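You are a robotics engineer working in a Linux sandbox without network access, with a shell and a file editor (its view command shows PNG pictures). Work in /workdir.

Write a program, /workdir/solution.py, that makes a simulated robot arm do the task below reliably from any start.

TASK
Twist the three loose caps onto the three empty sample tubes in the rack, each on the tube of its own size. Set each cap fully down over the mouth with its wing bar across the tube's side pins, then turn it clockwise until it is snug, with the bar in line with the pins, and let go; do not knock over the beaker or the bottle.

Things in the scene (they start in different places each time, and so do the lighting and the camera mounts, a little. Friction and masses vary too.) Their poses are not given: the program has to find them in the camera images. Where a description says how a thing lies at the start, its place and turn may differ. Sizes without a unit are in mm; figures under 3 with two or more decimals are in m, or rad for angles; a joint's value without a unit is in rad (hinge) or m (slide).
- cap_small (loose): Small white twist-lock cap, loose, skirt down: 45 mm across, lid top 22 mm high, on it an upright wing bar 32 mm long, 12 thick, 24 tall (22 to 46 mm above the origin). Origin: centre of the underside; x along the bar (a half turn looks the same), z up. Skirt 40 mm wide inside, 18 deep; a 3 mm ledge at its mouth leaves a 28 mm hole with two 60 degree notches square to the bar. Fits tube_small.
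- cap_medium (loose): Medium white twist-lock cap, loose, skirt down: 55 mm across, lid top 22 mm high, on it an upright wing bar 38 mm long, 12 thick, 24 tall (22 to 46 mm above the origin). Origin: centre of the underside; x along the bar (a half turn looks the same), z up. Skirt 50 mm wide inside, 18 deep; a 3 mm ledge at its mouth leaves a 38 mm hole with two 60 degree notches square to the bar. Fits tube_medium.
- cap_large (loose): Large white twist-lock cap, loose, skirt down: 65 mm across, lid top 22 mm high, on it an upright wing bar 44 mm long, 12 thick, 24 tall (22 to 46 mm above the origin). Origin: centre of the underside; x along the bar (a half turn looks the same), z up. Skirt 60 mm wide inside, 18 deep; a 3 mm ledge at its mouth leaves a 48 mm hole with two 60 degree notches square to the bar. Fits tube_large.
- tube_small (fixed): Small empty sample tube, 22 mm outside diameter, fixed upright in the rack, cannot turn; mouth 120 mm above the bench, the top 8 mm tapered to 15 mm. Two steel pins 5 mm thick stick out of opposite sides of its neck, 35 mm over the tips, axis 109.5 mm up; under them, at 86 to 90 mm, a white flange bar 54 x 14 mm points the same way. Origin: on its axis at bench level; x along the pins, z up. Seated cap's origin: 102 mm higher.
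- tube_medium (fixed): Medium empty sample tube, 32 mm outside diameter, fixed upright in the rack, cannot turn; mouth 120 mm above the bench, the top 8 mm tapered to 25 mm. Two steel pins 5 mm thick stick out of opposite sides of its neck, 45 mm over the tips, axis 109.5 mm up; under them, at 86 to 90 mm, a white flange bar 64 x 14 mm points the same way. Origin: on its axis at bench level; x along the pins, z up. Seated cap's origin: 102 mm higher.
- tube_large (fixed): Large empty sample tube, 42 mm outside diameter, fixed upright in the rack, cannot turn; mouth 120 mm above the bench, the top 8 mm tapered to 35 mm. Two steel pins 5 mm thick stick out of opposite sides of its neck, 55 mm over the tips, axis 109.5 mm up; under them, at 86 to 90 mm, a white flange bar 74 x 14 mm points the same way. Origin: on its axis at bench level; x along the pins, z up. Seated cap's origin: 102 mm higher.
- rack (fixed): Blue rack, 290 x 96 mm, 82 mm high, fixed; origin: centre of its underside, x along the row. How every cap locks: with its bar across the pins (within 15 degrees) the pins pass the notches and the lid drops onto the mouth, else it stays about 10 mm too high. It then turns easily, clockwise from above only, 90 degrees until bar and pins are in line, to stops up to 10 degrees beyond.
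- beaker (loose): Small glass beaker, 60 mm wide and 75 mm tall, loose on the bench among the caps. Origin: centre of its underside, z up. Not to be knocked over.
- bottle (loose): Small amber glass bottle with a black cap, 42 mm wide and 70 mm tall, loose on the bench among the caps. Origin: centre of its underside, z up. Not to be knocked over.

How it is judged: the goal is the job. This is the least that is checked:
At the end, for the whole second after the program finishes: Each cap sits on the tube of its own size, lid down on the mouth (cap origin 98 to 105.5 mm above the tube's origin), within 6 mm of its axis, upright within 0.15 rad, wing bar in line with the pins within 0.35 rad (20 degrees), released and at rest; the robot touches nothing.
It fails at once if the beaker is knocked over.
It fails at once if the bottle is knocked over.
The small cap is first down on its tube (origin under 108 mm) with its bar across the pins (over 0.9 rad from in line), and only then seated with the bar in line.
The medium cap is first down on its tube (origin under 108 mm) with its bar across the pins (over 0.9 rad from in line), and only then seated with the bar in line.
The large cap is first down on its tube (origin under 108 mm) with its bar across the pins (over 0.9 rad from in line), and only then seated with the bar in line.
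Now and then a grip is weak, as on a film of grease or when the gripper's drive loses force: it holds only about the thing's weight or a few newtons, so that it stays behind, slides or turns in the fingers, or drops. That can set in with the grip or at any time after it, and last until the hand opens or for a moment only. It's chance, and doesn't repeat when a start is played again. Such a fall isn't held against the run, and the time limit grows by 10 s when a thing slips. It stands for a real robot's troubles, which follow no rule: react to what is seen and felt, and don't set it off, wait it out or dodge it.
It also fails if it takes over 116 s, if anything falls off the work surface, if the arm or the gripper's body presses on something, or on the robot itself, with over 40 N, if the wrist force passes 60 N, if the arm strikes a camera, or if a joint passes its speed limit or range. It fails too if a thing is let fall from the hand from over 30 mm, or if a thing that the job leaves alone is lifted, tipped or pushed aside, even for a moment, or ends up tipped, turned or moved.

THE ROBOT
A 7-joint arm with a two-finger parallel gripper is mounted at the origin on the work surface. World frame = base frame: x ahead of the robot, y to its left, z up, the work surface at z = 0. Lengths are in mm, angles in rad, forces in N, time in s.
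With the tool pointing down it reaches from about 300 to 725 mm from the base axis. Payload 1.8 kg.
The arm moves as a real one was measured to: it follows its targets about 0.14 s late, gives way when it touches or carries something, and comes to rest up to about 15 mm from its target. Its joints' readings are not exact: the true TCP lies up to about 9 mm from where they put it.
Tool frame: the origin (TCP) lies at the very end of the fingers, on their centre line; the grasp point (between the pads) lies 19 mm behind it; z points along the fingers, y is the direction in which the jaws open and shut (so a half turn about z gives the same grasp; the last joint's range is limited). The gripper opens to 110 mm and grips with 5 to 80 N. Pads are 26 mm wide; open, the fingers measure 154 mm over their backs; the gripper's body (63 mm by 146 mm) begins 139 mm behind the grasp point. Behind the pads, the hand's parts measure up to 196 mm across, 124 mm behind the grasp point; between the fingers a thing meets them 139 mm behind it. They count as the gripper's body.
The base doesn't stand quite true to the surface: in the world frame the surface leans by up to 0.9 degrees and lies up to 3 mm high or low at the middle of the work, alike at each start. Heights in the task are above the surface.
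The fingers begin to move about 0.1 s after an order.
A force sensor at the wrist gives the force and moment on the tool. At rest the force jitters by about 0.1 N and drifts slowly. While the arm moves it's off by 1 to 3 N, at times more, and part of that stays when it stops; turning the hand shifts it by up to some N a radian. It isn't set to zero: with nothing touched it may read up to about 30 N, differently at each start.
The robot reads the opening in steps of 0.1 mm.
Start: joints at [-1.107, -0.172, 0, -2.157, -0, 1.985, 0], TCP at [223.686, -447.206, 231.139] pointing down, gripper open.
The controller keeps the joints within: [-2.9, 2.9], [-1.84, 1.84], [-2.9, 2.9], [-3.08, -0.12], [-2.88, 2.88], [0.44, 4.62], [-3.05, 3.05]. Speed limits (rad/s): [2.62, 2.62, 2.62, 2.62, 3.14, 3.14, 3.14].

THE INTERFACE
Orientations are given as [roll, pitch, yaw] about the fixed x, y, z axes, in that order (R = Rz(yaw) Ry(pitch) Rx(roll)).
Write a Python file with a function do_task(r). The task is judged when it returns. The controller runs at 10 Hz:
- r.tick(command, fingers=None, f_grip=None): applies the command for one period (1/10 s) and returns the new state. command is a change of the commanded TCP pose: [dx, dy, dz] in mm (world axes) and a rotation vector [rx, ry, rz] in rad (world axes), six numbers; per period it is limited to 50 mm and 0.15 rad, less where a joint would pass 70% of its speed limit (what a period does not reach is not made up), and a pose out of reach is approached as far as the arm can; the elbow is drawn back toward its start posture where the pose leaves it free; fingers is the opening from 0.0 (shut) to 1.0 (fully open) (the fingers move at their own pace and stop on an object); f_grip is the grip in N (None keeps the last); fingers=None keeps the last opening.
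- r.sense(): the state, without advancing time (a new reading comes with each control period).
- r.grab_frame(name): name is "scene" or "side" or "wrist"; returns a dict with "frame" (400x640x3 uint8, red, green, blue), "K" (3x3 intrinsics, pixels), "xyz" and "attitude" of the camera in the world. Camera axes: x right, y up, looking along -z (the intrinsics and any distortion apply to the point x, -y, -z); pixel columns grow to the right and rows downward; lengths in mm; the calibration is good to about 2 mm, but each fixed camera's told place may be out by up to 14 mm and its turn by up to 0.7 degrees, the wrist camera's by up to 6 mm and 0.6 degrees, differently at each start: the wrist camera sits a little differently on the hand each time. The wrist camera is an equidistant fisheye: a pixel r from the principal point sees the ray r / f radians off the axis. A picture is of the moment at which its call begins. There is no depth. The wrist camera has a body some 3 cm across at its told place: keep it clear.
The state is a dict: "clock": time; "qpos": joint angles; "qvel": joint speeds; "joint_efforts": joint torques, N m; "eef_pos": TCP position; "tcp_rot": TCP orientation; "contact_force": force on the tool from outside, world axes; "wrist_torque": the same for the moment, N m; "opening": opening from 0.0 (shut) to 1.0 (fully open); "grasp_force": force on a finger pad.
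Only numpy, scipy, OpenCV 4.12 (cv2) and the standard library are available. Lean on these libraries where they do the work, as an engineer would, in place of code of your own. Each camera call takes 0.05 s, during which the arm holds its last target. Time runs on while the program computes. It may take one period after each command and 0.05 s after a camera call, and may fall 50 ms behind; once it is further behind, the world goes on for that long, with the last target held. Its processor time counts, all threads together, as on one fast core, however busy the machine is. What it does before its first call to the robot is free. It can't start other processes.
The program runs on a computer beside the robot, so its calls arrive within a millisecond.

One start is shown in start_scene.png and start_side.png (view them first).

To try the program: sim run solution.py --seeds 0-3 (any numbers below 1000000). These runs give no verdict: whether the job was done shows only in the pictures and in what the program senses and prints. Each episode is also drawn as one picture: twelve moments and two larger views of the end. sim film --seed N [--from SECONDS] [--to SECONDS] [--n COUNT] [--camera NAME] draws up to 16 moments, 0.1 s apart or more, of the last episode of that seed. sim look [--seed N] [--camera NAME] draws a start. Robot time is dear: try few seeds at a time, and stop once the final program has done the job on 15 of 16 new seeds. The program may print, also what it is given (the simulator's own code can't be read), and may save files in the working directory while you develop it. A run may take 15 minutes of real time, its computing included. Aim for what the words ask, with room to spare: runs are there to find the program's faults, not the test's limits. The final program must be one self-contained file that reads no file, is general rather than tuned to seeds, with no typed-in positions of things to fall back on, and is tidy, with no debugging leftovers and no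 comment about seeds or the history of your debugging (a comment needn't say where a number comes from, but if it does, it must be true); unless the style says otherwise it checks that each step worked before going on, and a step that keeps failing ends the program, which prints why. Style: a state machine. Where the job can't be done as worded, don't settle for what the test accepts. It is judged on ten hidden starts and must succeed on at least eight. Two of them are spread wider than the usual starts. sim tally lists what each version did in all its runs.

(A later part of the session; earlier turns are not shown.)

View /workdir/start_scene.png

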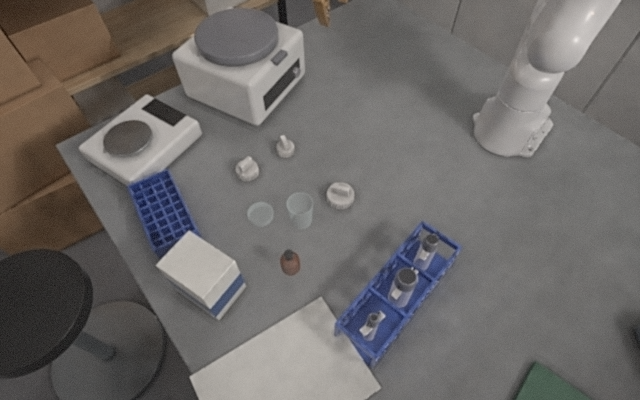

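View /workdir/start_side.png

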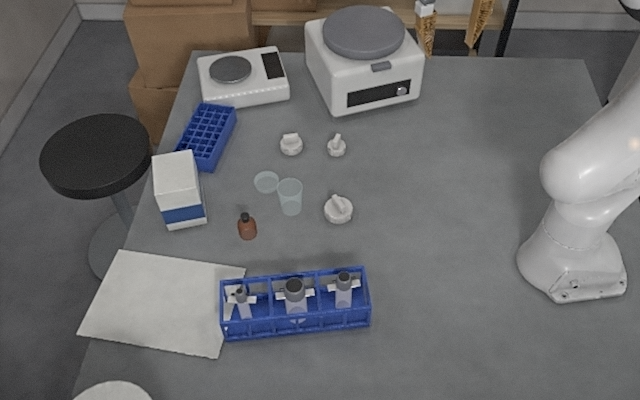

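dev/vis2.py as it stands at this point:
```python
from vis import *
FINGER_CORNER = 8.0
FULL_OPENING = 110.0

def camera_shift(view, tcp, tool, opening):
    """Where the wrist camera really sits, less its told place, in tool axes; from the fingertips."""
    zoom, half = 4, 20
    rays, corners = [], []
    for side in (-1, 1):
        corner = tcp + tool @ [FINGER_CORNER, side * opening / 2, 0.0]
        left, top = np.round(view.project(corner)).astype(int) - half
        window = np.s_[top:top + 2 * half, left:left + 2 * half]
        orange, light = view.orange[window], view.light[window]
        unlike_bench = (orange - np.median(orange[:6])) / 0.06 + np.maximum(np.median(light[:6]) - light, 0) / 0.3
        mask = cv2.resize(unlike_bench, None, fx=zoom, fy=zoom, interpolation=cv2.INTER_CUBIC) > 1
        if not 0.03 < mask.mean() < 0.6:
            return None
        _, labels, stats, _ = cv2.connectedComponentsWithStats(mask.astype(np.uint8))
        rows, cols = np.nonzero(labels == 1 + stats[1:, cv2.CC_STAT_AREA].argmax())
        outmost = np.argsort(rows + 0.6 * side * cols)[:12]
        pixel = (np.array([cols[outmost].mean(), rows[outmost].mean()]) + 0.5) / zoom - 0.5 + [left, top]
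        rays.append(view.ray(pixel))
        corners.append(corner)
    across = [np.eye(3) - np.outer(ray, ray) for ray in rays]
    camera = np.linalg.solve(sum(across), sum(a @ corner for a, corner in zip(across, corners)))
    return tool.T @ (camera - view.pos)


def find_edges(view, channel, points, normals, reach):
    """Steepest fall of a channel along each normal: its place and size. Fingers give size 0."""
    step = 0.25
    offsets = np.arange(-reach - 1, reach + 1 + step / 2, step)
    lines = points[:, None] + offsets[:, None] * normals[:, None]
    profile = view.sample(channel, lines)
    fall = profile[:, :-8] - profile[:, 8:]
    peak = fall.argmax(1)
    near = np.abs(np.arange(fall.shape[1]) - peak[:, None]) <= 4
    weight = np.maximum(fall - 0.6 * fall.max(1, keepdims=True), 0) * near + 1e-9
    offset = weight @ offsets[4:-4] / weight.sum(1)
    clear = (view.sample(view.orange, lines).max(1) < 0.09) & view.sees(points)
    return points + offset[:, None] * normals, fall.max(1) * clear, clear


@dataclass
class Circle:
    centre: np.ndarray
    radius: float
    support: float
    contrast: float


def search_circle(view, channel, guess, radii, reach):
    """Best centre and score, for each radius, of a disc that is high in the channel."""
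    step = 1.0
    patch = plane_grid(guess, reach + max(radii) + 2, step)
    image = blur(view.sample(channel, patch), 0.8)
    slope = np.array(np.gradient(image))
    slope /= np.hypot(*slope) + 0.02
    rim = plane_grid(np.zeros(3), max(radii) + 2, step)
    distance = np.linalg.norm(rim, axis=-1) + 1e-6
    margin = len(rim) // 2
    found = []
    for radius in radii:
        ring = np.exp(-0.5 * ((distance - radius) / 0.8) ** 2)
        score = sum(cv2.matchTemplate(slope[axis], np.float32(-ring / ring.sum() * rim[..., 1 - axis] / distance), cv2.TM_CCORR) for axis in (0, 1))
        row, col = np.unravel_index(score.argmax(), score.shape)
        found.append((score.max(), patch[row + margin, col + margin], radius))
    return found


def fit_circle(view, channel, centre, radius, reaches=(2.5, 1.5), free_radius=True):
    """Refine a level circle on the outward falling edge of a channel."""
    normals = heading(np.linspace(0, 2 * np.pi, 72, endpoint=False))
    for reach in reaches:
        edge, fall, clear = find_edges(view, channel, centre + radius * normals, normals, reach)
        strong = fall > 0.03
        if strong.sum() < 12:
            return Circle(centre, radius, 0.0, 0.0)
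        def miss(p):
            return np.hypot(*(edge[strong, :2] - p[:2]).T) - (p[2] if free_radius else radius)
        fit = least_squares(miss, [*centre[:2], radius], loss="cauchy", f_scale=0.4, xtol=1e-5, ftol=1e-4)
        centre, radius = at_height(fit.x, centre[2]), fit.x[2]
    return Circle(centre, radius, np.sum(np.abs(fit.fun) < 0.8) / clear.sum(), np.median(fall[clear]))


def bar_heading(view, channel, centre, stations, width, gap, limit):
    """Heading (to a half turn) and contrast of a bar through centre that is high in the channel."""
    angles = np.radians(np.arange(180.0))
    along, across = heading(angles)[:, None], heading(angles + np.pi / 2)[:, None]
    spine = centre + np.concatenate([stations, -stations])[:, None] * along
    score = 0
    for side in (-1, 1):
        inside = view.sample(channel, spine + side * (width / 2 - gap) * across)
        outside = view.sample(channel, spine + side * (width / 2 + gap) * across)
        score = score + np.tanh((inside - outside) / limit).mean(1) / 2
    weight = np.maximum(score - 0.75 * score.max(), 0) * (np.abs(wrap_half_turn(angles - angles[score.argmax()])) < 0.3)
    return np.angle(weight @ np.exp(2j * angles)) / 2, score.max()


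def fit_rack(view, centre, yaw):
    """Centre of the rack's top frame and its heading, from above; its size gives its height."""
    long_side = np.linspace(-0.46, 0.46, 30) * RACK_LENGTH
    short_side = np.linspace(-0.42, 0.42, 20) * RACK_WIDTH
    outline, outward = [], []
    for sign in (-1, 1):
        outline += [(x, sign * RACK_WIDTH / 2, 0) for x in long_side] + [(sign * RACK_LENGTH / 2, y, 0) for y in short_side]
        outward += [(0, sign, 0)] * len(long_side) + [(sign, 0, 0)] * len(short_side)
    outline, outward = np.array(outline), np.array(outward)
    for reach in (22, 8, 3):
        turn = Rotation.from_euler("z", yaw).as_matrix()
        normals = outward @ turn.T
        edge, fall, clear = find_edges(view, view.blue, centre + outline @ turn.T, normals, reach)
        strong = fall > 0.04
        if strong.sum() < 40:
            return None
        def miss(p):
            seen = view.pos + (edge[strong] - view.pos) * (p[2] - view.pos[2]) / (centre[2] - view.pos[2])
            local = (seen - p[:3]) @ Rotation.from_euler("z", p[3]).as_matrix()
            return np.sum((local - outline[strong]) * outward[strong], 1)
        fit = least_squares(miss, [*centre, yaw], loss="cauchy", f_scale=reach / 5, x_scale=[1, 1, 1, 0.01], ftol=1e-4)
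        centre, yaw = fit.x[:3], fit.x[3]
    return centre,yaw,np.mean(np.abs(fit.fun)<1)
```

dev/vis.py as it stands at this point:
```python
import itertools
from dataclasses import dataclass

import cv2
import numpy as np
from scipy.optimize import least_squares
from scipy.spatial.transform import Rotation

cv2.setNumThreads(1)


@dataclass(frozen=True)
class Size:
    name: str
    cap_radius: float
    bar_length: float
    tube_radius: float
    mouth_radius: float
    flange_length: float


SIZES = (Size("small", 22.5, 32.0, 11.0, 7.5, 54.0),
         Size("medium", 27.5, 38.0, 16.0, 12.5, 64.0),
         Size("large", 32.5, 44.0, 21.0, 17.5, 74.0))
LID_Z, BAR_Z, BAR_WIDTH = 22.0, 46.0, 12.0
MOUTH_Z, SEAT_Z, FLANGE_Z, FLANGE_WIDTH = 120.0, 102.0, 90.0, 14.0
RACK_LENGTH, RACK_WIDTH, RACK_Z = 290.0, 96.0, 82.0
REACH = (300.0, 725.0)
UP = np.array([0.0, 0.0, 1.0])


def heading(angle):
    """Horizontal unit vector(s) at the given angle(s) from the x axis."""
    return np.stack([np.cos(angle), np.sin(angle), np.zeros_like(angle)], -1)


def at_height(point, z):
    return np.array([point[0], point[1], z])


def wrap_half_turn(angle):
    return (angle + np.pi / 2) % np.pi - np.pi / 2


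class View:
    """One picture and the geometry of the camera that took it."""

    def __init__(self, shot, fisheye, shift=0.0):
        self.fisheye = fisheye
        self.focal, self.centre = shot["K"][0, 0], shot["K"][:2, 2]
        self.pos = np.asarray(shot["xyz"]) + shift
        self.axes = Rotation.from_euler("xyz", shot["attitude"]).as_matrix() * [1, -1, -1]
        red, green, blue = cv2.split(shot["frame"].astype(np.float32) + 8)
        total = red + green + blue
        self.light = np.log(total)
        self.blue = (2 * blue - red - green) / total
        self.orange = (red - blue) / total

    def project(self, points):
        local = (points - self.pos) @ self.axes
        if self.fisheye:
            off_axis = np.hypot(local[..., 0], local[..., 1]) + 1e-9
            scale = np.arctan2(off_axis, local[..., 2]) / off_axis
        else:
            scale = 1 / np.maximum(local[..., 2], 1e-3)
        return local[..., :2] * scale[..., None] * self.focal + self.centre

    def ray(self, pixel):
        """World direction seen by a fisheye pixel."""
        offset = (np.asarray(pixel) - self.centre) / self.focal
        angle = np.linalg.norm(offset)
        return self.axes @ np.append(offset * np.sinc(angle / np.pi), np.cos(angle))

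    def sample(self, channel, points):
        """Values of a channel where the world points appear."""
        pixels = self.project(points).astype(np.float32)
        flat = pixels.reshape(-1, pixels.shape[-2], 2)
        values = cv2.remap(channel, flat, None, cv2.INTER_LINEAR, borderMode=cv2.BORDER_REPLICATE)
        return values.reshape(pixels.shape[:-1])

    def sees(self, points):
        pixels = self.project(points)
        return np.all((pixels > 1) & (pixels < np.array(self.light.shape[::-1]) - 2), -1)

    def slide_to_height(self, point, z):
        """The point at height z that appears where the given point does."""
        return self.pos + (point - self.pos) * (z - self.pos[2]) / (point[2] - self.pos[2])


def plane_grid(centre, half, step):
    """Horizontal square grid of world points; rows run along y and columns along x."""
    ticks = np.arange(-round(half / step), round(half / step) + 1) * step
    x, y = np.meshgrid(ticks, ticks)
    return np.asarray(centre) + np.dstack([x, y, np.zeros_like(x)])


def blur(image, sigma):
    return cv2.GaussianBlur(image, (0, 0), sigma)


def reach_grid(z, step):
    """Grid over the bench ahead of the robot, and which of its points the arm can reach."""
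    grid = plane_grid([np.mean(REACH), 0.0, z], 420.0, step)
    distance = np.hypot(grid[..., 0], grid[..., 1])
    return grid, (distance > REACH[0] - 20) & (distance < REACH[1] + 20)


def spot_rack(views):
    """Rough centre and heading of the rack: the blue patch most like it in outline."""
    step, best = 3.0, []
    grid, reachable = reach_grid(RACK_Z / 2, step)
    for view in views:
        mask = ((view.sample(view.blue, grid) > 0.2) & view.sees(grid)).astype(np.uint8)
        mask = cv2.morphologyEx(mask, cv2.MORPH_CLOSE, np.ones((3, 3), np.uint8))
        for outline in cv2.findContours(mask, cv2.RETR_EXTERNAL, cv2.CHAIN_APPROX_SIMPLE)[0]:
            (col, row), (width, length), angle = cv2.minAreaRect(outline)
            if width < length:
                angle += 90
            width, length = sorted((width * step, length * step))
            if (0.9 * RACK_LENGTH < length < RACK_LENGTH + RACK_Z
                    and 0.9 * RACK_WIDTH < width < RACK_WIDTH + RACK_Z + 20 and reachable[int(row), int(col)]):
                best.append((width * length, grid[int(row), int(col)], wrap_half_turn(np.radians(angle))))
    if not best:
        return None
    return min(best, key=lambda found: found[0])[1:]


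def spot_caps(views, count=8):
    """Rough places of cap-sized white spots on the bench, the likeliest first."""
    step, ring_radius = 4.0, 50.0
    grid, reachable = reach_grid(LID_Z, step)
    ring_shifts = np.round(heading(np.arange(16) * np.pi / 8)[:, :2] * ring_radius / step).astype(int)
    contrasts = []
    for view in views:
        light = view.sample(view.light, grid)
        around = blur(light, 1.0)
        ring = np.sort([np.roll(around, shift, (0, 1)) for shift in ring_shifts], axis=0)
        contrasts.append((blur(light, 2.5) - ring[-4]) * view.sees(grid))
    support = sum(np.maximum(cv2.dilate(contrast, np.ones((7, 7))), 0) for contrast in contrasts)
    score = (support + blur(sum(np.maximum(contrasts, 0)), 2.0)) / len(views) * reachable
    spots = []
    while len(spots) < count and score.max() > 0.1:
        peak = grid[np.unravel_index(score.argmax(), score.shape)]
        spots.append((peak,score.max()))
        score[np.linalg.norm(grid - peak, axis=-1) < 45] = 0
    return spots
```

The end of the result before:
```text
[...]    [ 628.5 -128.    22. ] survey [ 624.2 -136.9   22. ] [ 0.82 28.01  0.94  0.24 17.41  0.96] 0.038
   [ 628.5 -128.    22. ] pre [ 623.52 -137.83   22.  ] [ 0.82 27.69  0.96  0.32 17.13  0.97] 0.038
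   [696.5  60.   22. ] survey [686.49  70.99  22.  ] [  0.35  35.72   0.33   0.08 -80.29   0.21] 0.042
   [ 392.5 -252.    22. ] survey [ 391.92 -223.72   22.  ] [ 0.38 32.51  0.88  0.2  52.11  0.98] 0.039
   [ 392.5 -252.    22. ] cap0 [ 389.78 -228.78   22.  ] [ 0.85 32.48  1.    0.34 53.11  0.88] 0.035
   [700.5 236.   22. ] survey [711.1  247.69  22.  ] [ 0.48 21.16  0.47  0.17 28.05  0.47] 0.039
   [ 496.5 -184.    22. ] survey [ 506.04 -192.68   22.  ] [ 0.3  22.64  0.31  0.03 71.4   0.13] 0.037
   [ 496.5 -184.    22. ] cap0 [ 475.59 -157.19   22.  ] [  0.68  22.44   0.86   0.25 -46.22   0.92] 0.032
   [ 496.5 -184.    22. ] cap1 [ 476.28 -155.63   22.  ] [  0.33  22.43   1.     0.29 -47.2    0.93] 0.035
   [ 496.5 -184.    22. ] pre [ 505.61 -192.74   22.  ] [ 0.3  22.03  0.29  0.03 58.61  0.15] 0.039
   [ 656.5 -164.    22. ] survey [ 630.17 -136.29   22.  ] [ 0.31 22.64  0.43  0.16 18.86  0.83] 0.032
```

```bash
cd /workdir; sed -i 's/\[FINGER_CORNER, side \* opening \/ 2, 0.0\]/[FINGER_CORNER, side * (opening \/ 2 + 0.9), 0.0]/; s/FINGER_CORNER = 8.0/FINGER_CORNER = 12.0/' dev/vis2.py; python3 dev/a5.py | grep -e '\]\] ' -e 'rack -1' -e 'tube -1' -e '^ rack' -e pkl
```

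```text
 [ 4.35 -1.33 -1.34]] [ 0.67 -0.07  0.28] [2.41 2.49 2.83]
data/p3_10e72.pkl [array([1.94, 1.55, 0.27]), array([1.36, 1.2 , 1.58]), array([1.72, 1.33, 1.87])]
 rack [548.5 174.   41. ] 0.14189705117348872 [552.84 186.74  78.41] 0.1414263323643732 0.79 0.015509843826293945
   rack -1 [0.39 0.41 0.76] [457.4  171.97 116.41] [15.75  1.    0.47  4.02  0.34] loc -96.5679174274255 -1.1716510569273073 0.008
   tube -1 [0.35 0.34 0.81] [460.25 172.21 116.41] [15.98  1.    0.47  4.13  0.96] loc -93.71168380574687 -1.3363182623348768 0.006
data/p3_2f47b.pkl [array([ 0.64, -1.64,  3.59]), array([ 0.63, -1.46,  4.59]), array([-0.48, -1.65,  6.85])]
 rack [545.5 141.   41. ] -0.049958372046850386 [563.85 145.22  82.56] -0.05822079620536215 0.896551724137931 0.012311697006225586
   rack -1 [0.35 0.38 0.61] [468.34 152.02 120.56] [15.59  1.    0.37 13.    0.58] loc -95.74551122761164 1.2330217906060923 0.007
   tube -1 [0.39 0.37 0.66] [469.98 151.34 120.56] [15.66  1.    0.51 11.19  0.98] loc -94.06231749108562 0.647773037625317 0.010
data/p3_60ab9.pkl [array([0.14, 0.07, 1.74]), array([-0.19,  0.04,  2.49]), array([0.57, 0.06, 1.39])]
 rack [527.5 135.   41. ] 0.04612111477831826 [536.79 138.3   77.74] 0.044673862991498704 0.83 0.010940313339233398
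   rack -1 [0.45 0.4  0.78] [435.6  132.95 115.74] [15.74  1.    0.47 25.68  0.57] loc -101.32756037434442 -0.8228500986609868 0.008
   tube -1 [0.45 0.36 0.77] [438.63 132.15 115.74] [15.99  1.    0.52 26.15  0.94] loc -98.34157374258979 -1.7606712461663125 0.008
data/p3_e0f4a.pkl [array([ 2.37, -1.14,  0.44]), array([  7.14,   1.31, -14.51]), array([ 2.66, -1.32,  0.41])]
 rack [551.5 147.   41. ] 0.18822150662341297 [573.44 146.73  85.69] 0.18304738510851135 0.9390243902439024 0.010956764221191406
   rack -1 [0.39 0.4  0.67] [479.72 130.1  123.69] [15.46  1.    0.34 10.88  0.41] loc -95.18492398041 0.7162297119751078 0.009
   tube -1 [0.4  0.4  0.59] [480.08 128.95 123.69] [15.44  1.    0.43 10.51  0.96] loc -95.03511433431026 -0.48467828915610245 0.007
```

```bash
cd /workdir; cat > solution.py <<'E'
"""Twist three loose caps onto their sample tubes.

The fixed cameras show roughly where things are. The wrist camera, calibrated on the
fingertips, measures each cap and tube from close by, and the wrist sensor feels the
lid, the tube mouth and the end of the turn. `Job` is the state machine.
Lengths are in mm, angles in rad, forces in N and torques in N m.
"""
from collections import Counter, deque
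from dataclasses import dataclass
from enum import Enum, auto

import cv2
import numpy as np
from scipy.optimize import least_squares
from scipy.spatial.transform import Rotation

cv2.setNumThreads(1)


@dataclass(frozen=True)
class Size:
    name: str
    cap_radius: float
    bar_length: float
    tube_radius: float
    mouth_radius: float
    flange_length: float


SIZES = (Size("small", 22.5, 32.0, 11.0, 7.5, 54.0),
         Size("medium", 27.5, 38.0, 16.0, 12.5, 64.0),
         Size("large", 32.5, 44.0, 21.0, 17.5, 74.0))
LID_Z, BAR_Z, BAR_WIDTH = 22.0, 46.0, 12.0
MOUTH_Z, SEAT_Z, FLANGE_Z, FLANGE_WIDTH = 120.0, 102.0, 90.0, 14.0
MOUTH_RIM = 1.8             # width of the bright rim around a tube's dark bore
RACK_LENGTH, RACK_WIDTH, RACK_Z = 290.0, 96.0, 82.0

REACH = (300.0, 725.0)
FULL_OPENING = 110.0
FINGER_CORNER = (12.0, 0.9)  # a fingertip's corner as seen: ahead of the TCP, outside the pad
GRASP_OPENING = 25.0        # clears the bar, yet keeps the fingers away from the glassware
GRIP_FORCE = 50.0
SURVEY_Z = 260.0
TRAVEL_Z = SEAT_Z + BAR_Z + LID_Z + 15.0   # a held cap clears the capped tubes
LOOK_GAP = 60.0             # fingertips over a lid while it is measured
TOUCH_FORCE, SEAT_FORCE, SNUG_TORQUE = 5.0, 9.0, 0.25
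MAX_TRIES = 5

UP = np.array([0.0, 0.0, 1.0])


# ---------------------------------------------------------------- geometry

def heading(angle):
    """Horizontal unit vector(s) at the given angle(s) from the x axis."""
    return np.stack([np.cos(angle), np.sin(angle), np.zeros_like(angle)], -1)


def turn_about_z(angle):
    return Rotation.from_euler("z", angle).as_matrix()


def at_height(point, z):
    return np.array([point[0], point[1], z])


def distance_across(a, b):
    return np.hypot(*(a - b)[:2])


def wrap_half_turn(angle, around=0.0):
    """The angle, give or take half turns, that is nearest to `around`."""
    return around + (angle - around + np.pi / 2) % np.pi - np.pi / 2


def plane_grid(centre, half, step):
    """Level square grid of world points; rows run along y and columns along x."""
    ticks = np.arange(-round(half / step), round(half / step) + 1) * step
    x, y = np.meshgrid(ticks, ticks)
    return np.asarray(centre) + np.dstack([x, y, np.zeros_like(x)])


def reach_grid(z, step):
    """Grid over the bench ahead of the robot, and which of its points are about in reach."""
    grid = plane_grid([np.mean(REACH), 0.0, z], 480.0, step)
    distance = np.hypot(grid[..., 0], grid[..., 1])
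    return grid, (distance > REACH[0] - 30) & (distance < REACH[1] + 50)


# ---------------------------------------------------------------- vision

@dataclass
class Rack:
    top: np.ndarray         # centre of the top frame
    yaw: float

    def covers(self, point, margin):
        local = (point - self.top) @ turn_about_z(self.yaw)
        return abs(local[0]) < RACK_LENGTH / 2 + margin and abs(local[1]) < RACK_WIDTH / 2 + margin


@dataclass
class Tube:
    size: Size
    mouth: np.ndarray
    yaw: float              # along the pins

    @property
    def seated_lid(self):
        return self.mouth + (SEAT_Z + LID_Z - MOUTH_Z) * UP


@dataclass
class Cap:
    size: Size
    lid: np.ndarray         # centre of the lid's top
    yaw: float              # along the bar


@dataclass
class Circle:
    centre: np.ndarray
    radius: float
    support: float          # share of the visible rim that lies on an edge


class View:
    """One picture, as brightness and two colour channels, and the camera that took it."""

    def __init__(self, shot, fisheye, shift=0.0):
        self.fisheye = fisheye
        self.focal, self.centre = shot["K"][0, 0], shot["K"][:2, 2]
        self.pos = np.asarray(shot["xyz"]) + shift
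        self.axes = Rotation.from_euler("xyz", shot["attitude"]).as_matrix() * [1, -1, -1]
        red, green, blue = cv2.split(shot["frame"].astype(np.float32) + 8)
        total = red + green + blue
        self.light = np.log(total)
        self.blue = (2 * blue - red - green) / total
        self.orange = (red - blue) / total

    def project(self, points):
        local = (points - self.pos) @ self.axes
        if self.fisheye:
            off_axis = np.hypot(local[..., 0], local[..., 1]) + 1e-9
            scale = np.arctan2(off_axis, local[..., 2]) / off_axis
        else:
            scale = 1 / np.maximum(local[..., 2], 1e-3)
        return local[..., :2] * scale[..., None] * self.focal + self.centre

    def ray(self, pixel):
        """World direction seen by a pixel of the fisheye."""
        offset = (pixel - self.centre) / self.focal
        angle = np.linalg.norm(offset)
        return self.axes @ np.append(offset * np.sinc(angle / np.pi), np.cos(angle))

    def sample(self, channel, points):
        """Values of a channel where a two-dimensional array of world points appears."""
        pixels = self.project(points).astype(np.float32)
        return cv2.remap(channel, pixels, None, cv2.INTER_LINEAR, borderMode=cv2.BORDER_REPLICATE)

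    def sees(self, points):
        pixels = self.project(points)
        return np.all((pixels > 1) & (pixels < np.array(self.light.shape[::-1]) - 2), -1)

    def true_centre(self, circle, radius):
        """Where a circle of known radius must be to look like the fitted one."""
        return self.pos + (circle.centre - self.pos) * radius / circle.radius


def blur(image, sigma):
    return cv2.GaussianBlur(image, (0, 0), sigma)


def camera_shift(view, tcp, tool, opening):
    """The wrist camera's real place less its told one, in tool axes, from the fingertips."""
    zoom, half = 4, 20
    across, corners = [], []
    for side in (-1, 1):
        corner = tcp + tool @ [FINGER_CORNER[0], side * (opening / 2 + FINGER_CORNER[1]), 0.0]
        left, top = np.round(view.project(corner)).astype(int) - half
        window = np.s_[top:top + 2 * half, left:left + 2 * half]
        orange, light = view.orange[window], view.light[window]
        unlike_bench = ((orange - np.median(orange[:6])) / 0.06
                        + np.maximum(np.median(light[:6]) - light, 0) / 0.3)
        mask = cv2.resize(unlike_bench, None, fx=zoom, fy=zoom, interpolation=cv2.INTER_CUBIC) > 1
        if not 0.02 < mask.mean() < 0.6:
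            return None
        _, labels, stats, _ = cv2.connectedComponentsWithStats(mask.astype(np.uint8))
        rows, cols = np.nonzero(labels == 1 + stats[1:, cv2.CC_STAT_AREA].argmax())
        tip = np.argsort(rows + 0.6 * side * cols)[:12]
        ray = view.ray((np.array([cols[tip].mean(), rows[tip].mean()]) + 0.5) / zoom - 0.5 + [left, top])
        across.append(np.eye(3) - np.outer(ray, ray))
        corners.append(corner)
    camera = np.linalg.solve(sum(across), sum(a @ corner for a, corner in zip(across, corners)))
    shift = tool.T @ (camera - view.pos)
    return shift if np.abs(shift).max() < 12 else None


def find_edges(view, channel, points, normals, reach):
    """Steepest fall of a channel along each normal: its place, its size, and if it is in sight."""
    offsets = np.arange(-reach - 1, reach + 1.1, 0.25)
    lines = points[:, None] + offsets[:, None] * normals[:, None]
    profile = view.sample(channel, lines)
    fall = profile[:, :-8] - profile[:, 8:]
    near_peak = np.abs(np.arange(fall.shape[1]) - fall.argmax(1)[:, None]) <= 4
    weight = np.maximum(fall - 0.6 * fall.max(1, keepdims=True), 0) * near_peak + 1e-9
    offset = weight @ offsets[4:-4] / weight.sum(1)
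    behind_finger = view.sample(view.orange, lines).max(1) > 0.06
    return points + offset[:, None] * normals, fall.max(1), view.sees(points) & ~behind_finger


def search_circle(view, channel, guess, radii, reach):
    """Centre and radius of the best level disc near a guess that is high in the channel."""
    patch = plane_grid(guess, reach + max(radii) + 2, 1.0)
    slope = np.array(np.gradient(blur(view.sample(channel, patch), 0.8)))
    slope /= np.hypot(*slope) + 0.02
    kernel = plane_grid(np.zeros(3), max(radii) + 2, 1.0)
    distance = np.linalg.norm(kernel, axis=-1) + 1e-6
    margin = len(kernel) // 2
    found = []
    for radius in radii:
        ring = np.exp(-0.5 * ((distance - radius) / 0.8) ** 2)
        inward = np.float32(-kernel * (ring / ring.sum() / distance)[..., None])
        score = sum(cv2.matchTemplate(slope[axis], inward[..., 1 - axis], cv2.TM_CCORR) for axis in (0, 1))
        row, col = np.unravel_index(score.argmax(), score.shape)
        found.append((score.max(), patch[row + margin, col + margin], radius))
    return max(found, key=lambda entry: entry[0])[1:]


def fit_circle(view, channel, guess, radii, reach):
    """Find a level disc that is high in the channel, and fit a circle to its edge."""
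    centre, radius = search_circle(view, channel, guess, radii, reach)
    normals = heading(np.linspace(0, 2 * np.pi, 90, endpoint=False))
    for edge_reach in (2.0, 1.25):
        edge, fall, in_sight = find_edges(view, channel, centre + radius * normals, normals, edge_reach)
        edge = edge[in_sight & (fall > 0.04), :2]
        if len(edge) < len(normals) / 4:
            return Circle(centre, radius, 0.0)
        fit = least_squares(lambda p: np.hypot(*(edge - p[:2]).T) - p[2], [*centre[:2], radius],
                            loss="cauchy", f_scale=0.4, xtol=1e-5, ftol=1e-4)
        centre, radius = at_height(fit.x, centre[2]), fit.x[2]
    return Circle(centre, radius, np.sum(np.abs(fit.fun) < 0.8) / in_sight.sum())


def fit_bar(view, channel, centre, stations, width, contrast):
    """Heading and score (up to 1) of a level bar through centre that is high in the channel."""
    angles = np.radians(np.arange(180.0))
    along, across = heading(angles)[:, None], heading(angles + np.pi / 2)[:, None]
    spine = centre + np.concatenate([stations, -stations])[:, None] * along
    score = 0.0
    for side in (-1, 1):
        inside = view.sample(channel, spine + side * (width / 2 - 1.7) * across)
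        outside = view.sample(channel, spine + side * (width / 2 + 1.7) * across)
        score = score + np.tanh((inside - outside) / contrast).mean(1) / 2
    near_peak = np.abs(wrap_half_turn(angles - angles[score.argmax()])) < 0.3
    weight = np.maximum(score - 0.75 * score.max(), 0) * near_peak
    return np.angle(weight @ np.exp(2j * angles)) / 2, score.max()


def blue_patches(view, grid, step):
    """Bounding rectangles of the blue patches on a grid, as (centre, yaw, length, width)."""
    mask = ((view.sample(view.blue, grid) > 0.2) & view.sees(grid)).astype(np.uint8)
    mask = cv2.morphologyEx(mask, cv2.MORPH_CLOSE, np.ones((3, 3), np.uint8))
    for outline in cv2.findContours(mask, cv2.RETR_EXTERNAL, cv2.CHAIN_APPROX_SIMPLE)[0]:
        (col, row), sides, angle = cv2.minAreaRect(outline)
        yaw = wrap_half_turn(np.radians(angle + 90 * (sides[0] < sides[1])))
        yield grid[0, 0] + step * np.array([col, row, 0.0]), yaw, step * max(sides), step * min(sides)


def spot_rack(views):
    """Rough pose of the rack: the tightest blue patch that can be its outline."""
    step = 3.0
    grid, _ = reach_grid(RACK_Z / 2, step)
    found = [(length * width, Rack(at_height(centre, RACK_Z), yaw))
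             for view in views for centre, yaw, length, width in blue_patches(view, grid, step)
             if 0.9 * RACK_LENGTH < length < RACK_LENGTH + RACK_Z
             and 0.9 * RACK_WIDTH < width < RACK_WIDTH + RACK_Z + 20
             and REACH[0] < np.hypot(*centre[:2]) < REACH[1]]
    return min(found, key=lambda entry: entry[0])[1] if found else None


def measure_rack(view, rough):
    """Pose of the rack's top frame, seen from above; its apparent size gives its height."""
    step = 1.5
    patches = list(blue_patches(view, plane_grid(rough.top, 200.0, step), step))
    if not patches:
        return None
    top, yaw, length, _ = max(patches, key=lambda patch: patch[2] * patch[3])
    if abs(length / RACK_LENGTH - 1) > 0.08:
        return None
    outline, outward = [], []
    for sign in (-1, 1):
        outline += [(x * RACK_LENGTH, sign * RACK_WIDTH / 2, 0) for x in np.linspace(-0.46, 0.46, 30)]
        outline += [(sign * RACK_LENGTH / 2, y * RACK_WIDTH, 0) for y in np.linspace(-0.42, 0.42, 20)]
        outward += [(0, sign, 0)] * 30 + [(sign, 0, 0)] * 20
    outline, outward = np.array(outline), np.array(outward)
    for reach in (7.0, 2.5):
        turn = turn_about_z(yaw)
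        edge, fall, in_sight = find_edges(view, view.blue, top + outline @ turn.T, outward @ turn.T, reach)
        good = in_sight & (fall > 0.04)
        if good.mean() < 0.5:
            return None
        rays = (edge[good] - view.pos) / (top[2] - view.pos[2])

        def miss(p):
            local = (view.pos + rays * (p[2] - view.pos[2]) - p[:3]) @ turn_about_z(p[3])
            return np.sum((local - outline[good]) * outward[good], 1)

        fit = least_squares(miss, [*top, yaw], loss="cauchy", f_scale=reach / 4,
                            x_scale=[1, 1, 1, 0.01], ftol=1e-4)
        top, yaw = fit.x[:3], fit.x[3]
    return Rack(top, yaw)


def measure_tube(view, guess, sizes, reach):
    """The open tube near a guess at its mouth, seen from above."""
    bore = fit_circle(view, -view.light, guess, [size.mouth_radius - MOUTH_RIM for size in sizes], reach)
    size = min(sizes, key=lambda size: abs(size.mouth_radius - MOUTH_RIM - bore.radius))
    stations = np.linspace(size.tube_radius + 3, size.flange_length / 2 - 1, 8)
    flange = bore.centre + (FLANGE_Z - MOUTH_Z) * UP
    yaw, score = fit_bar(view, -view.blue, flange, stations, FLANGE_WIDTH, 0.15)
    if bore.support < 0.7 or abs(size.mouth_radius - MOUTH_RIM - bore.radius) > 1.5 or score < 0.5:
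        return None
    return Tube(size, bore.centre, yaw)


def spot_caps(views, rack, count=8):
    """Rough places of cap-sized white spots on the bench, the likeliest first."""
    step, ring_radius = 4.0, 50.0
    grid, reachable = reach_grid(LID_Z, step)
    ring_shifts = np.round(heading(np.arange(16) * np.pi / 8)[:, :2] * ring_radius / step).astype(int)
    score = 0.0
    for view in views:
        light = view.sample(view.light, grid)
        around = blur(light, 1.0)
        ring = np.sort([np.roll(around, shift, (0, 1)) for shift in ring_shifts], axis=0)
        contrast = np.maximum(blur(light, 2.5) - ring[-4], 0) * view.sees(grid)
        score = score + (cv2.dilate(contrast, np.ones((7, 7))) + blur(contrast, 2.0)) * reachable / len(views)
    spots = []
    while len(spots) < count and score.max() > 0.1:
        peak = grid[np.unravel_index(score.argmax(), score.shape)]
        score[np.linalg.norm(grid - peak, axis=-1) < 45] = 0
        if not rack.covers(peak, 5.0):
            spots.append(peak)
    return spots


def measure_cap(view, guess, sizes, reach):
    """The upright cap near a guess at its lid; the lid's apparent size gives its height."""
    radii = [size.cap_radius * scale for size in sizes for scale in (0.96, 1.0, 1.04)]
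    rim = fit_circle(view, view.light, guess, radii, reach)
    size = min(sizes, key=lambda size: abs(size.cap_radius - rim.radius))
    if rim.support < 0.55 or abs(rim.radius / size.cap_radius - 1) > 0.08:
        return None
    lid = view.true_centre(rim, size.cap_radius)
    stations = np.linspace(1, size.bar_length / 2 - 1, 10)
    yaw, score = fit_bar(view, view.light, lid + (BAR_Z - LID_Z) * UP, stations, BAR_WIDTH, 0.05)
    return Cap(size, lid, yaw) if score > 0.6 else None


def measure_held_lid(view, guess, size):
    """Centre of the lid of the cap between the fingers."""
    radii = [size.cap_radius * scale for scale in (0.92, 0.96, 1.0)]
    rim = fit_circle(view, view.light, guess, radii, 8.0)
    return view.true_centre(rim, size.cap_radius) if rim.support > 0.5 else None


# ---------------------------------------------------------------- arm

class Dropped(Exception):
    """The cap has left the fingers."""


class Arm:
    """Moves the hand, pointing down, and trims away the arm's steady following error."""

    def __init__(self, robot):
        self.robot = robot
        self.state = robot.sense()
        self.goal, self.goal_yaw = self.pos.copy(), self.state["tcp_rot"][2]
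        self.sent = self.pos.copy()
        self.trim = np.zeros(3)
        self.past_goals = deque([self.goal] * 3, maxlen=3)
        self.fingers = FULL_OPENING
        self.holding = False
        self.camera_shift = np.zeros(3)
        self.camera_offset = np.zeros(3)

    @property
    def pos(self):
        return np.asarray(self.state["eef_pos"])

    @property
    def tool(self):
        return Rotation.from_euler("xyz", self.state["tcp_rot"]).as_matrix()

    @property
    def yaw(self):
        return wrap_half_turn(self.state["tcp_rot"][2], self.goal_yaw)

    @property
    def opening(self):
        return self.state["opening"] * FULL_OPENING

    @property
    def wrench(self):
        return np.concatenate([self.state["contact_force"], self.state["wrist_torque"]])

    def look(self, camera="wrist"):
        self.state = self.robot.sense()
        shot = self.robot.grab_frame(camera)
        if camera != "wrist":
            return View(shot, False)
        view = View(shot, True, self.tool @ self.camera_shift)
        self.camera_offset = self.tool.T @ (view.pos - self.pos)
        return view

    def step(self, goal, yaw, trim=(1, 1, 1)):
        """One control period; `trim` says along which axes the hand is free to be corrected."""
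        command = goal + self.trim
        self.state = self.robot.tick([*(command - self.sent), 0.0, 0.0, yaw - self.goal_yaw],
                                     self.fingers / FULL_OPENING, GRIP_FORCE)
        self.sent, self.goal, self.goal_yaw = command, goal, yaw
        self.past_goals.append(goal)
        if np.linalg.norm(goal - self.past_goals[0]) < 16:
            due = (self.past_goals[0] + self.past_goals[1]) / 2
            self.trim = np.clip(self.trim + 0.22 * np.multiply(trim, due - self.pos), -20, 20)
        if self.holding and self.opening < BAR_WIDTH / 2:
            self.holding = False
            raise Dropped

    def move(self, goal, yaw=None, speed=25.0, trim=(1, 1, 1)):
        """Straight, smooth move; `speed` is the mean travel per period."""
        start, start_yaw = self.goal, self.goal_yaw
        yaw = start_yaw if yaw is None else yaw
        distance = np.linalg.norm(goal - start)
        periods = max(distance / speed, 0.9 * np.sqrt(distance), abs(yaw - start_yaw) / 0.09, 1)
        for time in np.linspace(0, 1, int(np.ceil(periods)) + 1)[1:]:
            share = time * time * (3 - 2 * time)
            self.step(start + share * (goal - start), start_yaw + share * (yaw - start_yaw), trim)

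    def hold(self, periods, trim=(1, 1, 1)):
        """Stay put, and return the mean wrench."""
        readings = []
        for _ in range(periods):
            self.step(self.goal, self.goal_yaw, trim)
            readings.append(self.wrench)
        return np.mean(readings, 0)

    def settle(self, tolerance, periods=15):
        """Wait until the hand is still and over its goal."""
        for _ in range(periods):
            before = self.pos
            self.hold(1)
            if distance_across(self.pos, self.goal) < tolerance and np.linalg.norm(self.pos - before) < 0.7:
                return

    def rise(self, z):
        if self.goal[2] < z - 1:
            self.move(at_height(self.goal, z))

    def place_to_see(self, point, yaw, z):
        """TCP position at height z that puts the wrist camera straight above a point."""
        return at_height(point - turn_about_z(yaw) @ (self.camera_offset * [1, -1, -1]), z)

    def feel_down(self, slow_z, lowest_z, force, zero):
        """Go down, slowly from slow_z on, until something pushes back. Return if it did."""
        while self.pos[2] > lowest_z and self.goal[2] > lowest_z - 15:
            free = self.pos[2] > slow_z and np.hypot(*(self.wrench - zero)[:2]) < force / 2
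            stride = np.clip((self.goal[2] - slow_z) / 3, 2.0, 7.0)
            self.step(self.goal - stride * UP, self.goal_yaw, (free, free, 0))
            if (self.wrench - zero)[2] > force:
                return True
        return False

    def ease_off(self):
        """Stop pushing down: make the hand's present height its goal."""
        self.step(at_height(self.goal, self.pos[2]), self.goal_yaw, (0, 0, 0))

    def set_fingers(self, opening):
        """Open or shut the fingers, and wait until they stop."""
        self.holding, self.fingers = False, opening
        self.hold(2, (0, 0, 0))
        for _ in range(10):
            before = self.opening
            self.hold(1, (0, 0, 0))
            if abs(self.opening - before) < 0.3:
                return


# ---------------------------------------------------------------- state machine

class State(Enum):
    LOCATE = auto()
    FIND_CAPS = auto()
    FIND_TUBES = auto()
    CHOOSE = auto()
    AIM = auto()
    GRASP = auto()
    LIFT = auto()
    CARRY = auto()
    INSERT = auto()
    TWIST = auto()
    INSPECT = auto()
    DONE = auto()


class GiveUp(Exception):
    """A step keeps failing."""


class Job:
    """Each state is a method of the same name that does and checks one step, and returns the next state."""

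    def __init__(self, robot):
        self.arm = Arm(robot)
        self.failures = Counter()
        self.rack = None
        self.spots = []             # places on the bench that may hold a cap
        self.tubes = {}             # by size
        self.caps = {}              # by size: the loose caps
        self.todo = list(SIZES)
        self.cap = None             # the cap being worked on
        self.lid_in_hand = None     # its lid's centre, in tool axes
        self.on_tube = False

    def run(self):
        state = State.LOCATE
        try:
            while state is not State.DONE:
                try:
                    state = getattr(self, state.name.lower())()
                except Dropped:
                    state = self.lose_cap("the cap dropped out of the fingers")
            print("All three caps are locked on their tubes.")
        except GiveUp as reason:
            print(f"Giving up: {reason}.")

    def retry(self, state, reason):
        """Count a failure and go on with `state`, unless the same failure keeps coming."""
        if self.cap:
            reason = f"{self.cap.size.name} cap: {reason}"
        self.failures[reason] += 1
        if self.failures[reason] >= MAX_TRIES:
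            raise GiveUp(f"{reason}, {MAX_TRIES} times")
        print(f"{self.arm.state['clock']:.1f} s: {reason}; next: {state.name}")
        return state

    def lose_cap(self, reason):
        """Forget where the present cap was, and look for it afresh."""
        self.arm.holding, self.arm.fingers = False, GRASP_OPENING
        self.caps.pop(self.cap.size, None)
        self.spots = [at_height(self.arm.pos, LID_Z)]
        return self.retry(State.FIND_CAPS, reason)

    @property
    def tube(self):
        return self.tubes[self.cap.size]

    @property
    def travel_z(self):
        return TRAVEL_Z + self.rack.top[2] - RACK_Z

    def locate(self):
        """Calibrate the wrist camera, and see roughly where the rack and the caps are."""
        arm = self.arm
        shift = camera_shift(arm.look(), arm.pos, arm.tool, arm.opening)
        if shift is None:
            arm.move(arm.goal, arm.goal_yaw + 0.3)
            arm.settle(5.0)
            return self.retry(State.LOCATE, "the wrist camera does not show the fingertips")
        views = [arm.look("scene"), arm.look("side")]
        self.rack = spot_rack(views)
        if self.rack is None:
            return self.retry(State.LOCATE, "the rack is not in sight")
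        arm.camera_shift, arm.fingers = shift, GRASP_OPENING
        self.spots = spot_caps(views, self.rack)
        return State.FIND_CAPS

    def find_caps(self):
        """Look down on the likely spots until every cap still to do is known."""
        arm = self.arm
        if not self.spots:
            self.spots = spot_caps([arm.look("scene"), arm.look("side")], self.rack)
            return self.retry(State.FIND_CAPS, "a cap is not to be seen upright on the bench")
        target = self.spots[0] if self.caps or self.tubes else np.median(self.spots[:3], 0)
        arm.rise(self.travel_z)
        yaw = np.arctan2(target[1], target[0])
        arm.move(arm.place_to_see(target, yaw, SURVEY_Z), yaw)
        arm.settle(10.0)
        view = arm.look()
        for spot in self.spots + spot_caps([view], self.rack, 4):
            known = any(distance_across(spot, cap.lid) < 35 for cap in self.caps.values())
            cap = None if known else measure_cap(view, spot, SIZES, 25.0)
            if cap and cap.size in self.todo:
                self.caps.setdefault(cap.size, cap)
            if len(self.caps) == len(self.todo):
                return State.CHOOSE if self.tubes else State.FIND_TUBES
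        self.spots = [spot for spot in self.spots if distance_across(spot, target) > 40
                      and all(distance_across(spot, cap.lid) > 35 for cap in self.caps.values())]
        return State.FIND_CAPS

    def find_tubes(self):
        """Measure the rack, and look down into each of its three cells."""
        arm = self.arm
        yaw = self.rack.yaw + np.pi / 2
        tubes = {}
        for cell in (0, 1, -1):
            along = cell * 0.32 * RACK_LENGTH * heading(self.rack.yaw)
            arm.move(arm.place_to_see(self.rack.top + along, yaw, self.travel_z), yaw)
            arm.settle(10.0)
            view = arm.look()
            if cell == 0:
                rack = measure_rack(view, self.rack)
                if rack is None:
                    return self.retry(State.FIND_TUBES, "the rack's outline is unclear")
                self.rack = rack
            tube = measure_tube(view, self.rack.top + along + (MOUTH_Z - RACK_Z) * UP, SIZES, 16.0)
            if tube:
                tubes[tube.size] = tube
        if len(tubes) < len(SIZES):
            return self.retry(State.FIND_TUBES, "the three tubes cannot be told apart")
        self.tubes = tubes
        return State.CHOOSE

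    def choose(self):
        """Take the nearest cap next."""
        if not self.todo:
            return State.DONE
        self.cap = min(self.caps.values(), key=lambda cap: distance_across(cap.lid, self.arm.pos))
        self.on_tube = False
        return State.AIM

    def aim(self):
        """Hover just over the cap, jaws square to its bar, and measure it closely."""
        arm, cap = self.arm, self.cap
        yaw = wrap_half_turn(cap.yaw, np.pi / 4)
        arm.fingers = GRASP_OPENING
        if distance_across(arm.goal, cap.lid) > 15:
            arm.rise(self.travel_z)
            arm.move(at_height(cap.lid, self.travel_z), yaw)
        arm.move(cap.lid + LOOK_GAP * UP, yaw)
        arm.settle(5.0)
        seen = measure_cap(arm.look(), cap.lid, [cap.size], 15.0)
        if seen is None:
            return self.lose_cap("it is not where it was seen")
        self.cap = seen
        return State.GRASP

    def grasp(self):
        """Lower the fingertips onto the lid, and close them on the bar."""
        arm, cap = self.arm, self.cap
        arm.move(cap.lid + (BAR_Z - LID_Z + 12) * UP, wrap_half_turn(cap.yaw, arm.goal_yaw))
        arm.settle(1.5)
        zero = arm.hold(1)
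        touched = arm.feel_down(cap.lid[2] + 6, cap.lid[2] - 12, TOUCH_FORCE, zero)
        arm.ease_off()
        if not touched or arm.pos[2] > cap.lid[2] + 12:
            return self.let_go("the fingertips did not land on the lid")
        arm.set_fingers(0.0)
        if abs(arm.opening - BAR_WIDTH) > 3:
            return self.let_go("the jaws did not close on the bar")
        arm.holding = True
        cap.lid[2] = arm.pos[2]
        lid = measure_held_lid(arm.look(), arm.pos, cap.size)
        if lid is None:
            return self.let_go("it is not seen in the fingers")
        self.lid_in_hand = arm.tool.T @ (lid - arm.pos)
        return State.TWIST if self.on_tube else State.LIFT

    def let_go(self, reason):
        """Open the hand over the standing cap and start again from a fresh look at it."""
        self.arm.set_fingers(GRASP_OPENING)
        return self.retry(State.INSPECT if self.on_tube else State.AIM, reason)

    def lift(self):
        """Raise the cap a little, and see that it comes along before going higher."""
        arm = self.arm
        arm.move(arm.goal + 15 * UP, trim=(0, 0, 0))
        arm.hold(2)
        expected = arm.pos + arm.tool @ self.lid_in_hand
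        lid = measure_held_lid(arm.look(), expected, self.cap.size)
        if lid is None or np.linalg.norm(lid - expected) > 5:
            arm.holding = False
            arm.feel_down(self.cap.lid[2] + 6, self.cap.lid[2], TOUCH_FORCE, arm.wrench)
            arm.ease_off()
            return self.let_go("it slid in the fingers")
        arm.rise(self.travel_z)
        return State.CARRY

    def carry(self):
        """Bring the cap beside its tube, bar across the pins, and measure both in one picture."""
        arm = self.arm
        yaw = wrap_half_turn(self.tube.yaw + np.pi / 2, np.pi / 2)
        arm.move(arm.place_to_see(self.tube.mouth, yaw, self.travel_z), yaw, speed=20.0)
        arm.settle(5.0)
        view = arm.look()
        tube = measure_tube(view, self.tube.mouth, [self.cap.size], 12.0)
        lid = measure_held_lid(view, arm.pos + arm.tool @ self.lid_in_hand, self.cap.size)
        if tube is None or lid is None:
            return self.retry(State.CARRY, "it or its tube is not seen clearly")
        self.tubes[tube.size] = tube
        self.lid_in_hand = arm.tool.T @ (lid - arm.pos)
        return State.INSERT

    def insert(self):
        """Lower the cap over the mouth until its lid rests there."""
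        arm, tube = self.arm, self.tube
        yaw = wrap_half_turn(tube.yaw + np.pi / 2, arm.goal_yaw)
        seat = tube.seated_lid - turn_about_z(yaw - arm.yaw) @ arm.tool @ self.lid_in_hand
        arm.move(at_height(seat, self.travel_z), yaw)
        arm.move(seat + (MOUTH_Z - SEAT_Z + 10) * UP)
        arm.settle(1.0)
        zero = arm.hold(1)
        touched = arm.feel_down(seat[2] + 12, seat[2] - 10, SEAT_FORCE, zero)
        arm.ease_off()
        if not touched or arm.pos[2] > seat[2] + 6:
            arm.rise(self.travel_z)
            return self.retry(State.CARRY, "it did not go down over the pins")
        self.on_tube = True
        return State.TWIST

    def twist(self):
        """Turn the cap clockwise about its own axis until it is snug, and let go."""
        arm = self.arm
        still = (0, 0, 0)
        zero = arm.hold(2, still)
        start, start_yaw = arm.goal, arm.goal_yaw
        to_axis = at_height(arm.tool @ self.lid_in_hand, 0.0)
        in_line = wrap_half_turn(self.tube.yaw, start_yaw - np.pi / 4)
        while arm.yaw > in_line - 0.4 and (arm.wrench - zero)[5] < SNUG_TORQUE:
            yaw = arm.goal_yaw - np.clip((arm.goal_yaw - in_line) / 3, 0.025, 0.1)
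            arm.step(start + to_axis - turn_about_z(yaw - start_yaw) @ to_axis, yaw, still)
        self.cap.yaw = arm.yaw
        arm.step(arm.goal, arm.yaw, still)
        arm.set_fingers(GRASP_OPENING)
        return State.INSPECT

    def inspect(self):
        """Back off, and see that the cap is down on its tube with the bar in line."""
        arm, tube = self.arm, self.tube
        arm.move(at_height(arm.goal, tube.seated_lid[2] + LOOK_GAP))
        arm.settle(5.0)
        seen = measure_cap(arm.look(), tube.seated_lid, [tube.size], 15.0)
        if seen is None:
            return self.retry(State.INSPECT, "it is not seen on its tube")
        self.cap = seen
        if abs(wrap_half_turn(seen.yaw - tube.yaw)) > 0.26:
            return self.retry(State.GRASP, "its bar is not in line with the pins")
        self.todo.remove(tube.size)
        self.caps.pop(tube.size)
        self.cap = None
        return State.CHOOSE


def do_task(r):
    Job(r).run()
E
cat > dev/tail.py <<'E'

# ---- development recorder
import pickle as _pk, hashlib as _h, traceback as _tb
np.set_printoptions(precision=2,suppress=True,linewidth=160)
class _Rec:
    def __init__(s,r): s.r=r; s.fr=[]; s.log=[]; s.tag=''; s.job=None
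    def sense(s): return s.r.sense()
    def tick(s,c,f=None,g=None):
        st=s.r.tick(c,f,g); a=s.job.arm; s.log.append((s.tag,np.array(c),a.trim.copy(),st)); return st
    def grab_frame(s,n):
        st=s.r.sense(); f=s.r.grab_frame(n); d=dict(f); d.update(name=n,state=st,tag=s.tag,shift=s.job.arm.camera_shift.copy()); s.fr.append(d); return f
_calls=[]
def do_task(r):
    R=_Rec(r); j=Job(R); R.job=j; T=[]
    def wrapf(n):
        fn=globals()[n]
        def w(v,*a):
            o=fn(v,*a); _calls.append((n,len(R.fr)-1,[x if not isinstance(x,(list,tuple)) else [s.name for s in x] for x in a if not isinstance(x,(Size,Rack))]+[x.name for x in a if isinstance(x,Size)],repr(o))); return o
        globals()[n]=w
    for n in ('measure_cap','measure_tube','measure_held_lid','measure_rack'): wrapf(n)
    def wrap(n):
        fn=getattr(j,n)
        def w():
            R.tag=n; o=fn(); a=j.arm; x=''
            if n=='locate': x=a.camera_shift
            if n=='find_caps': x=[(c.size.name[0],c.lid.round(0).tolist()) for c in j.caps.values()]
            if n=='find_tubes': x=(j.rack.top,[(t.size.name[0],t.mouth.round(1).tolist(),round(float(np.degrees(t.yaw)))) for t in j.tubes.values()])
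            if n=='aim' and j.cap: x=(j.cap.size.name,j.cap.lid,round(float(np.degrees(j.cap.yaw))))
            if n=='grasp': x=(a.pos,j.lid_in_hand,'open %.1f'%a.opening)
            if n=='carry': x=(j.tube.mouth,j.lid_in_hand,round(float(np.degrees(j.tube.yaw))))
            if n=='insert' and j.cap: x=('tcp-seat',a.pos-j.tube.seated_lid)
            if n=='twist': x='past line %.1f'%np.degrees(wrap_half_turn(j.tube.yaw-j.cap.yaw))
            if n=='inspect':
                x=_calls[-1][3][_calls[-1][3].find('lid='):]
            if n not in('choose',): T.append('%5.1f %s %s'%(a.state['clock'],n,x))
            return o
        setattr(j,n,w)
    for s in State:
        if hasattr(j,s.name.lower()): wrap(s.name.lower())
    try: j.run()
    except Exception: print(_tb.format_exc())
    finally:
        k=_h.md5([f for f in R.fr if f['name']=='scene'][0]['xyz'].tobytes()).hexdigest()[:5]
        print('key',k); print('\n'.join(T).replace('array',''))
        _pk.dump((R.fr,R.log,_calls),open('data/r_%s.pkl'%k,'wb'))
E
cat > dev/go.sh <<'E'
cat solution.py dev/tail.py > dev/run.py; sim run dev/run.py --seeds $1
E
bash dev/go.sh 1
```

```text
seed 1: ran (23.0 s, 0.05 s of it while the program computed)
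  peaks (forces smoothed over 0.04 s; joint_speed as a share of its limit): {'wrist_N': 6.03, 'joint_speed': 0.4}
  printed:
    20.6 s: medium cap: it or its tube is not seen clearly; next: CARRY
    20.9 s: medium cap: it or its tube is not seen clearly; next: CARRY
    21.1 s: medium cap: it or its tube is not seen clearly; next: CARRY
    21.4 s: medium cap: it or its tube is not seen clearly; next: CARRY
    Giving up: medium cap: it or its tube is not seen clearly, 5 times.
    key fb963
      0.1 locate [2.31 3.96 1.02]
      2.9 find_caps [('l', [577.0, -176.0, 30.0]), ('m', [510.0, 55.0, 29.0]), ('s', [423.0, -204.0, 48.0])]
      9.6 find_tubes (([558.14, 184.13,  84.03]), [('l', [559.0, 178.2, 122.0], 11), ('m', [646.6, 208.1, 122.0], 15), ('s', [462.6, 160.8, 122.0], 9)])
     12.8 aim ('medium', ([513.89,  60.41,  33.17]), 2)
     16.1 grasp (([514.9 ,  60.94,  24.55]), ([-1.85, -0.85,  8.63]), 'open 9.7')
     17.9 lift 
     20.6 carry (([646.64, 208.14, 122.03]), ([-1.85, -0.85,  8.63]), 15)
     20.9 carry (([646.64, 208.14, 122.03]), ([-1.85, -0.85,  8.63]), 15)
     21.1 carry (([646.64, 208.14, 122.03]), ([-1.85, -0.85,  8.63]), 15)
     21.4 carry (([646.64, 208.14, 122.03]), ([-1.85, -0.85,  8.63]), 15)
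seed 1 drawn, picture: /workdir/pics/film_20_1.png
1 run
```

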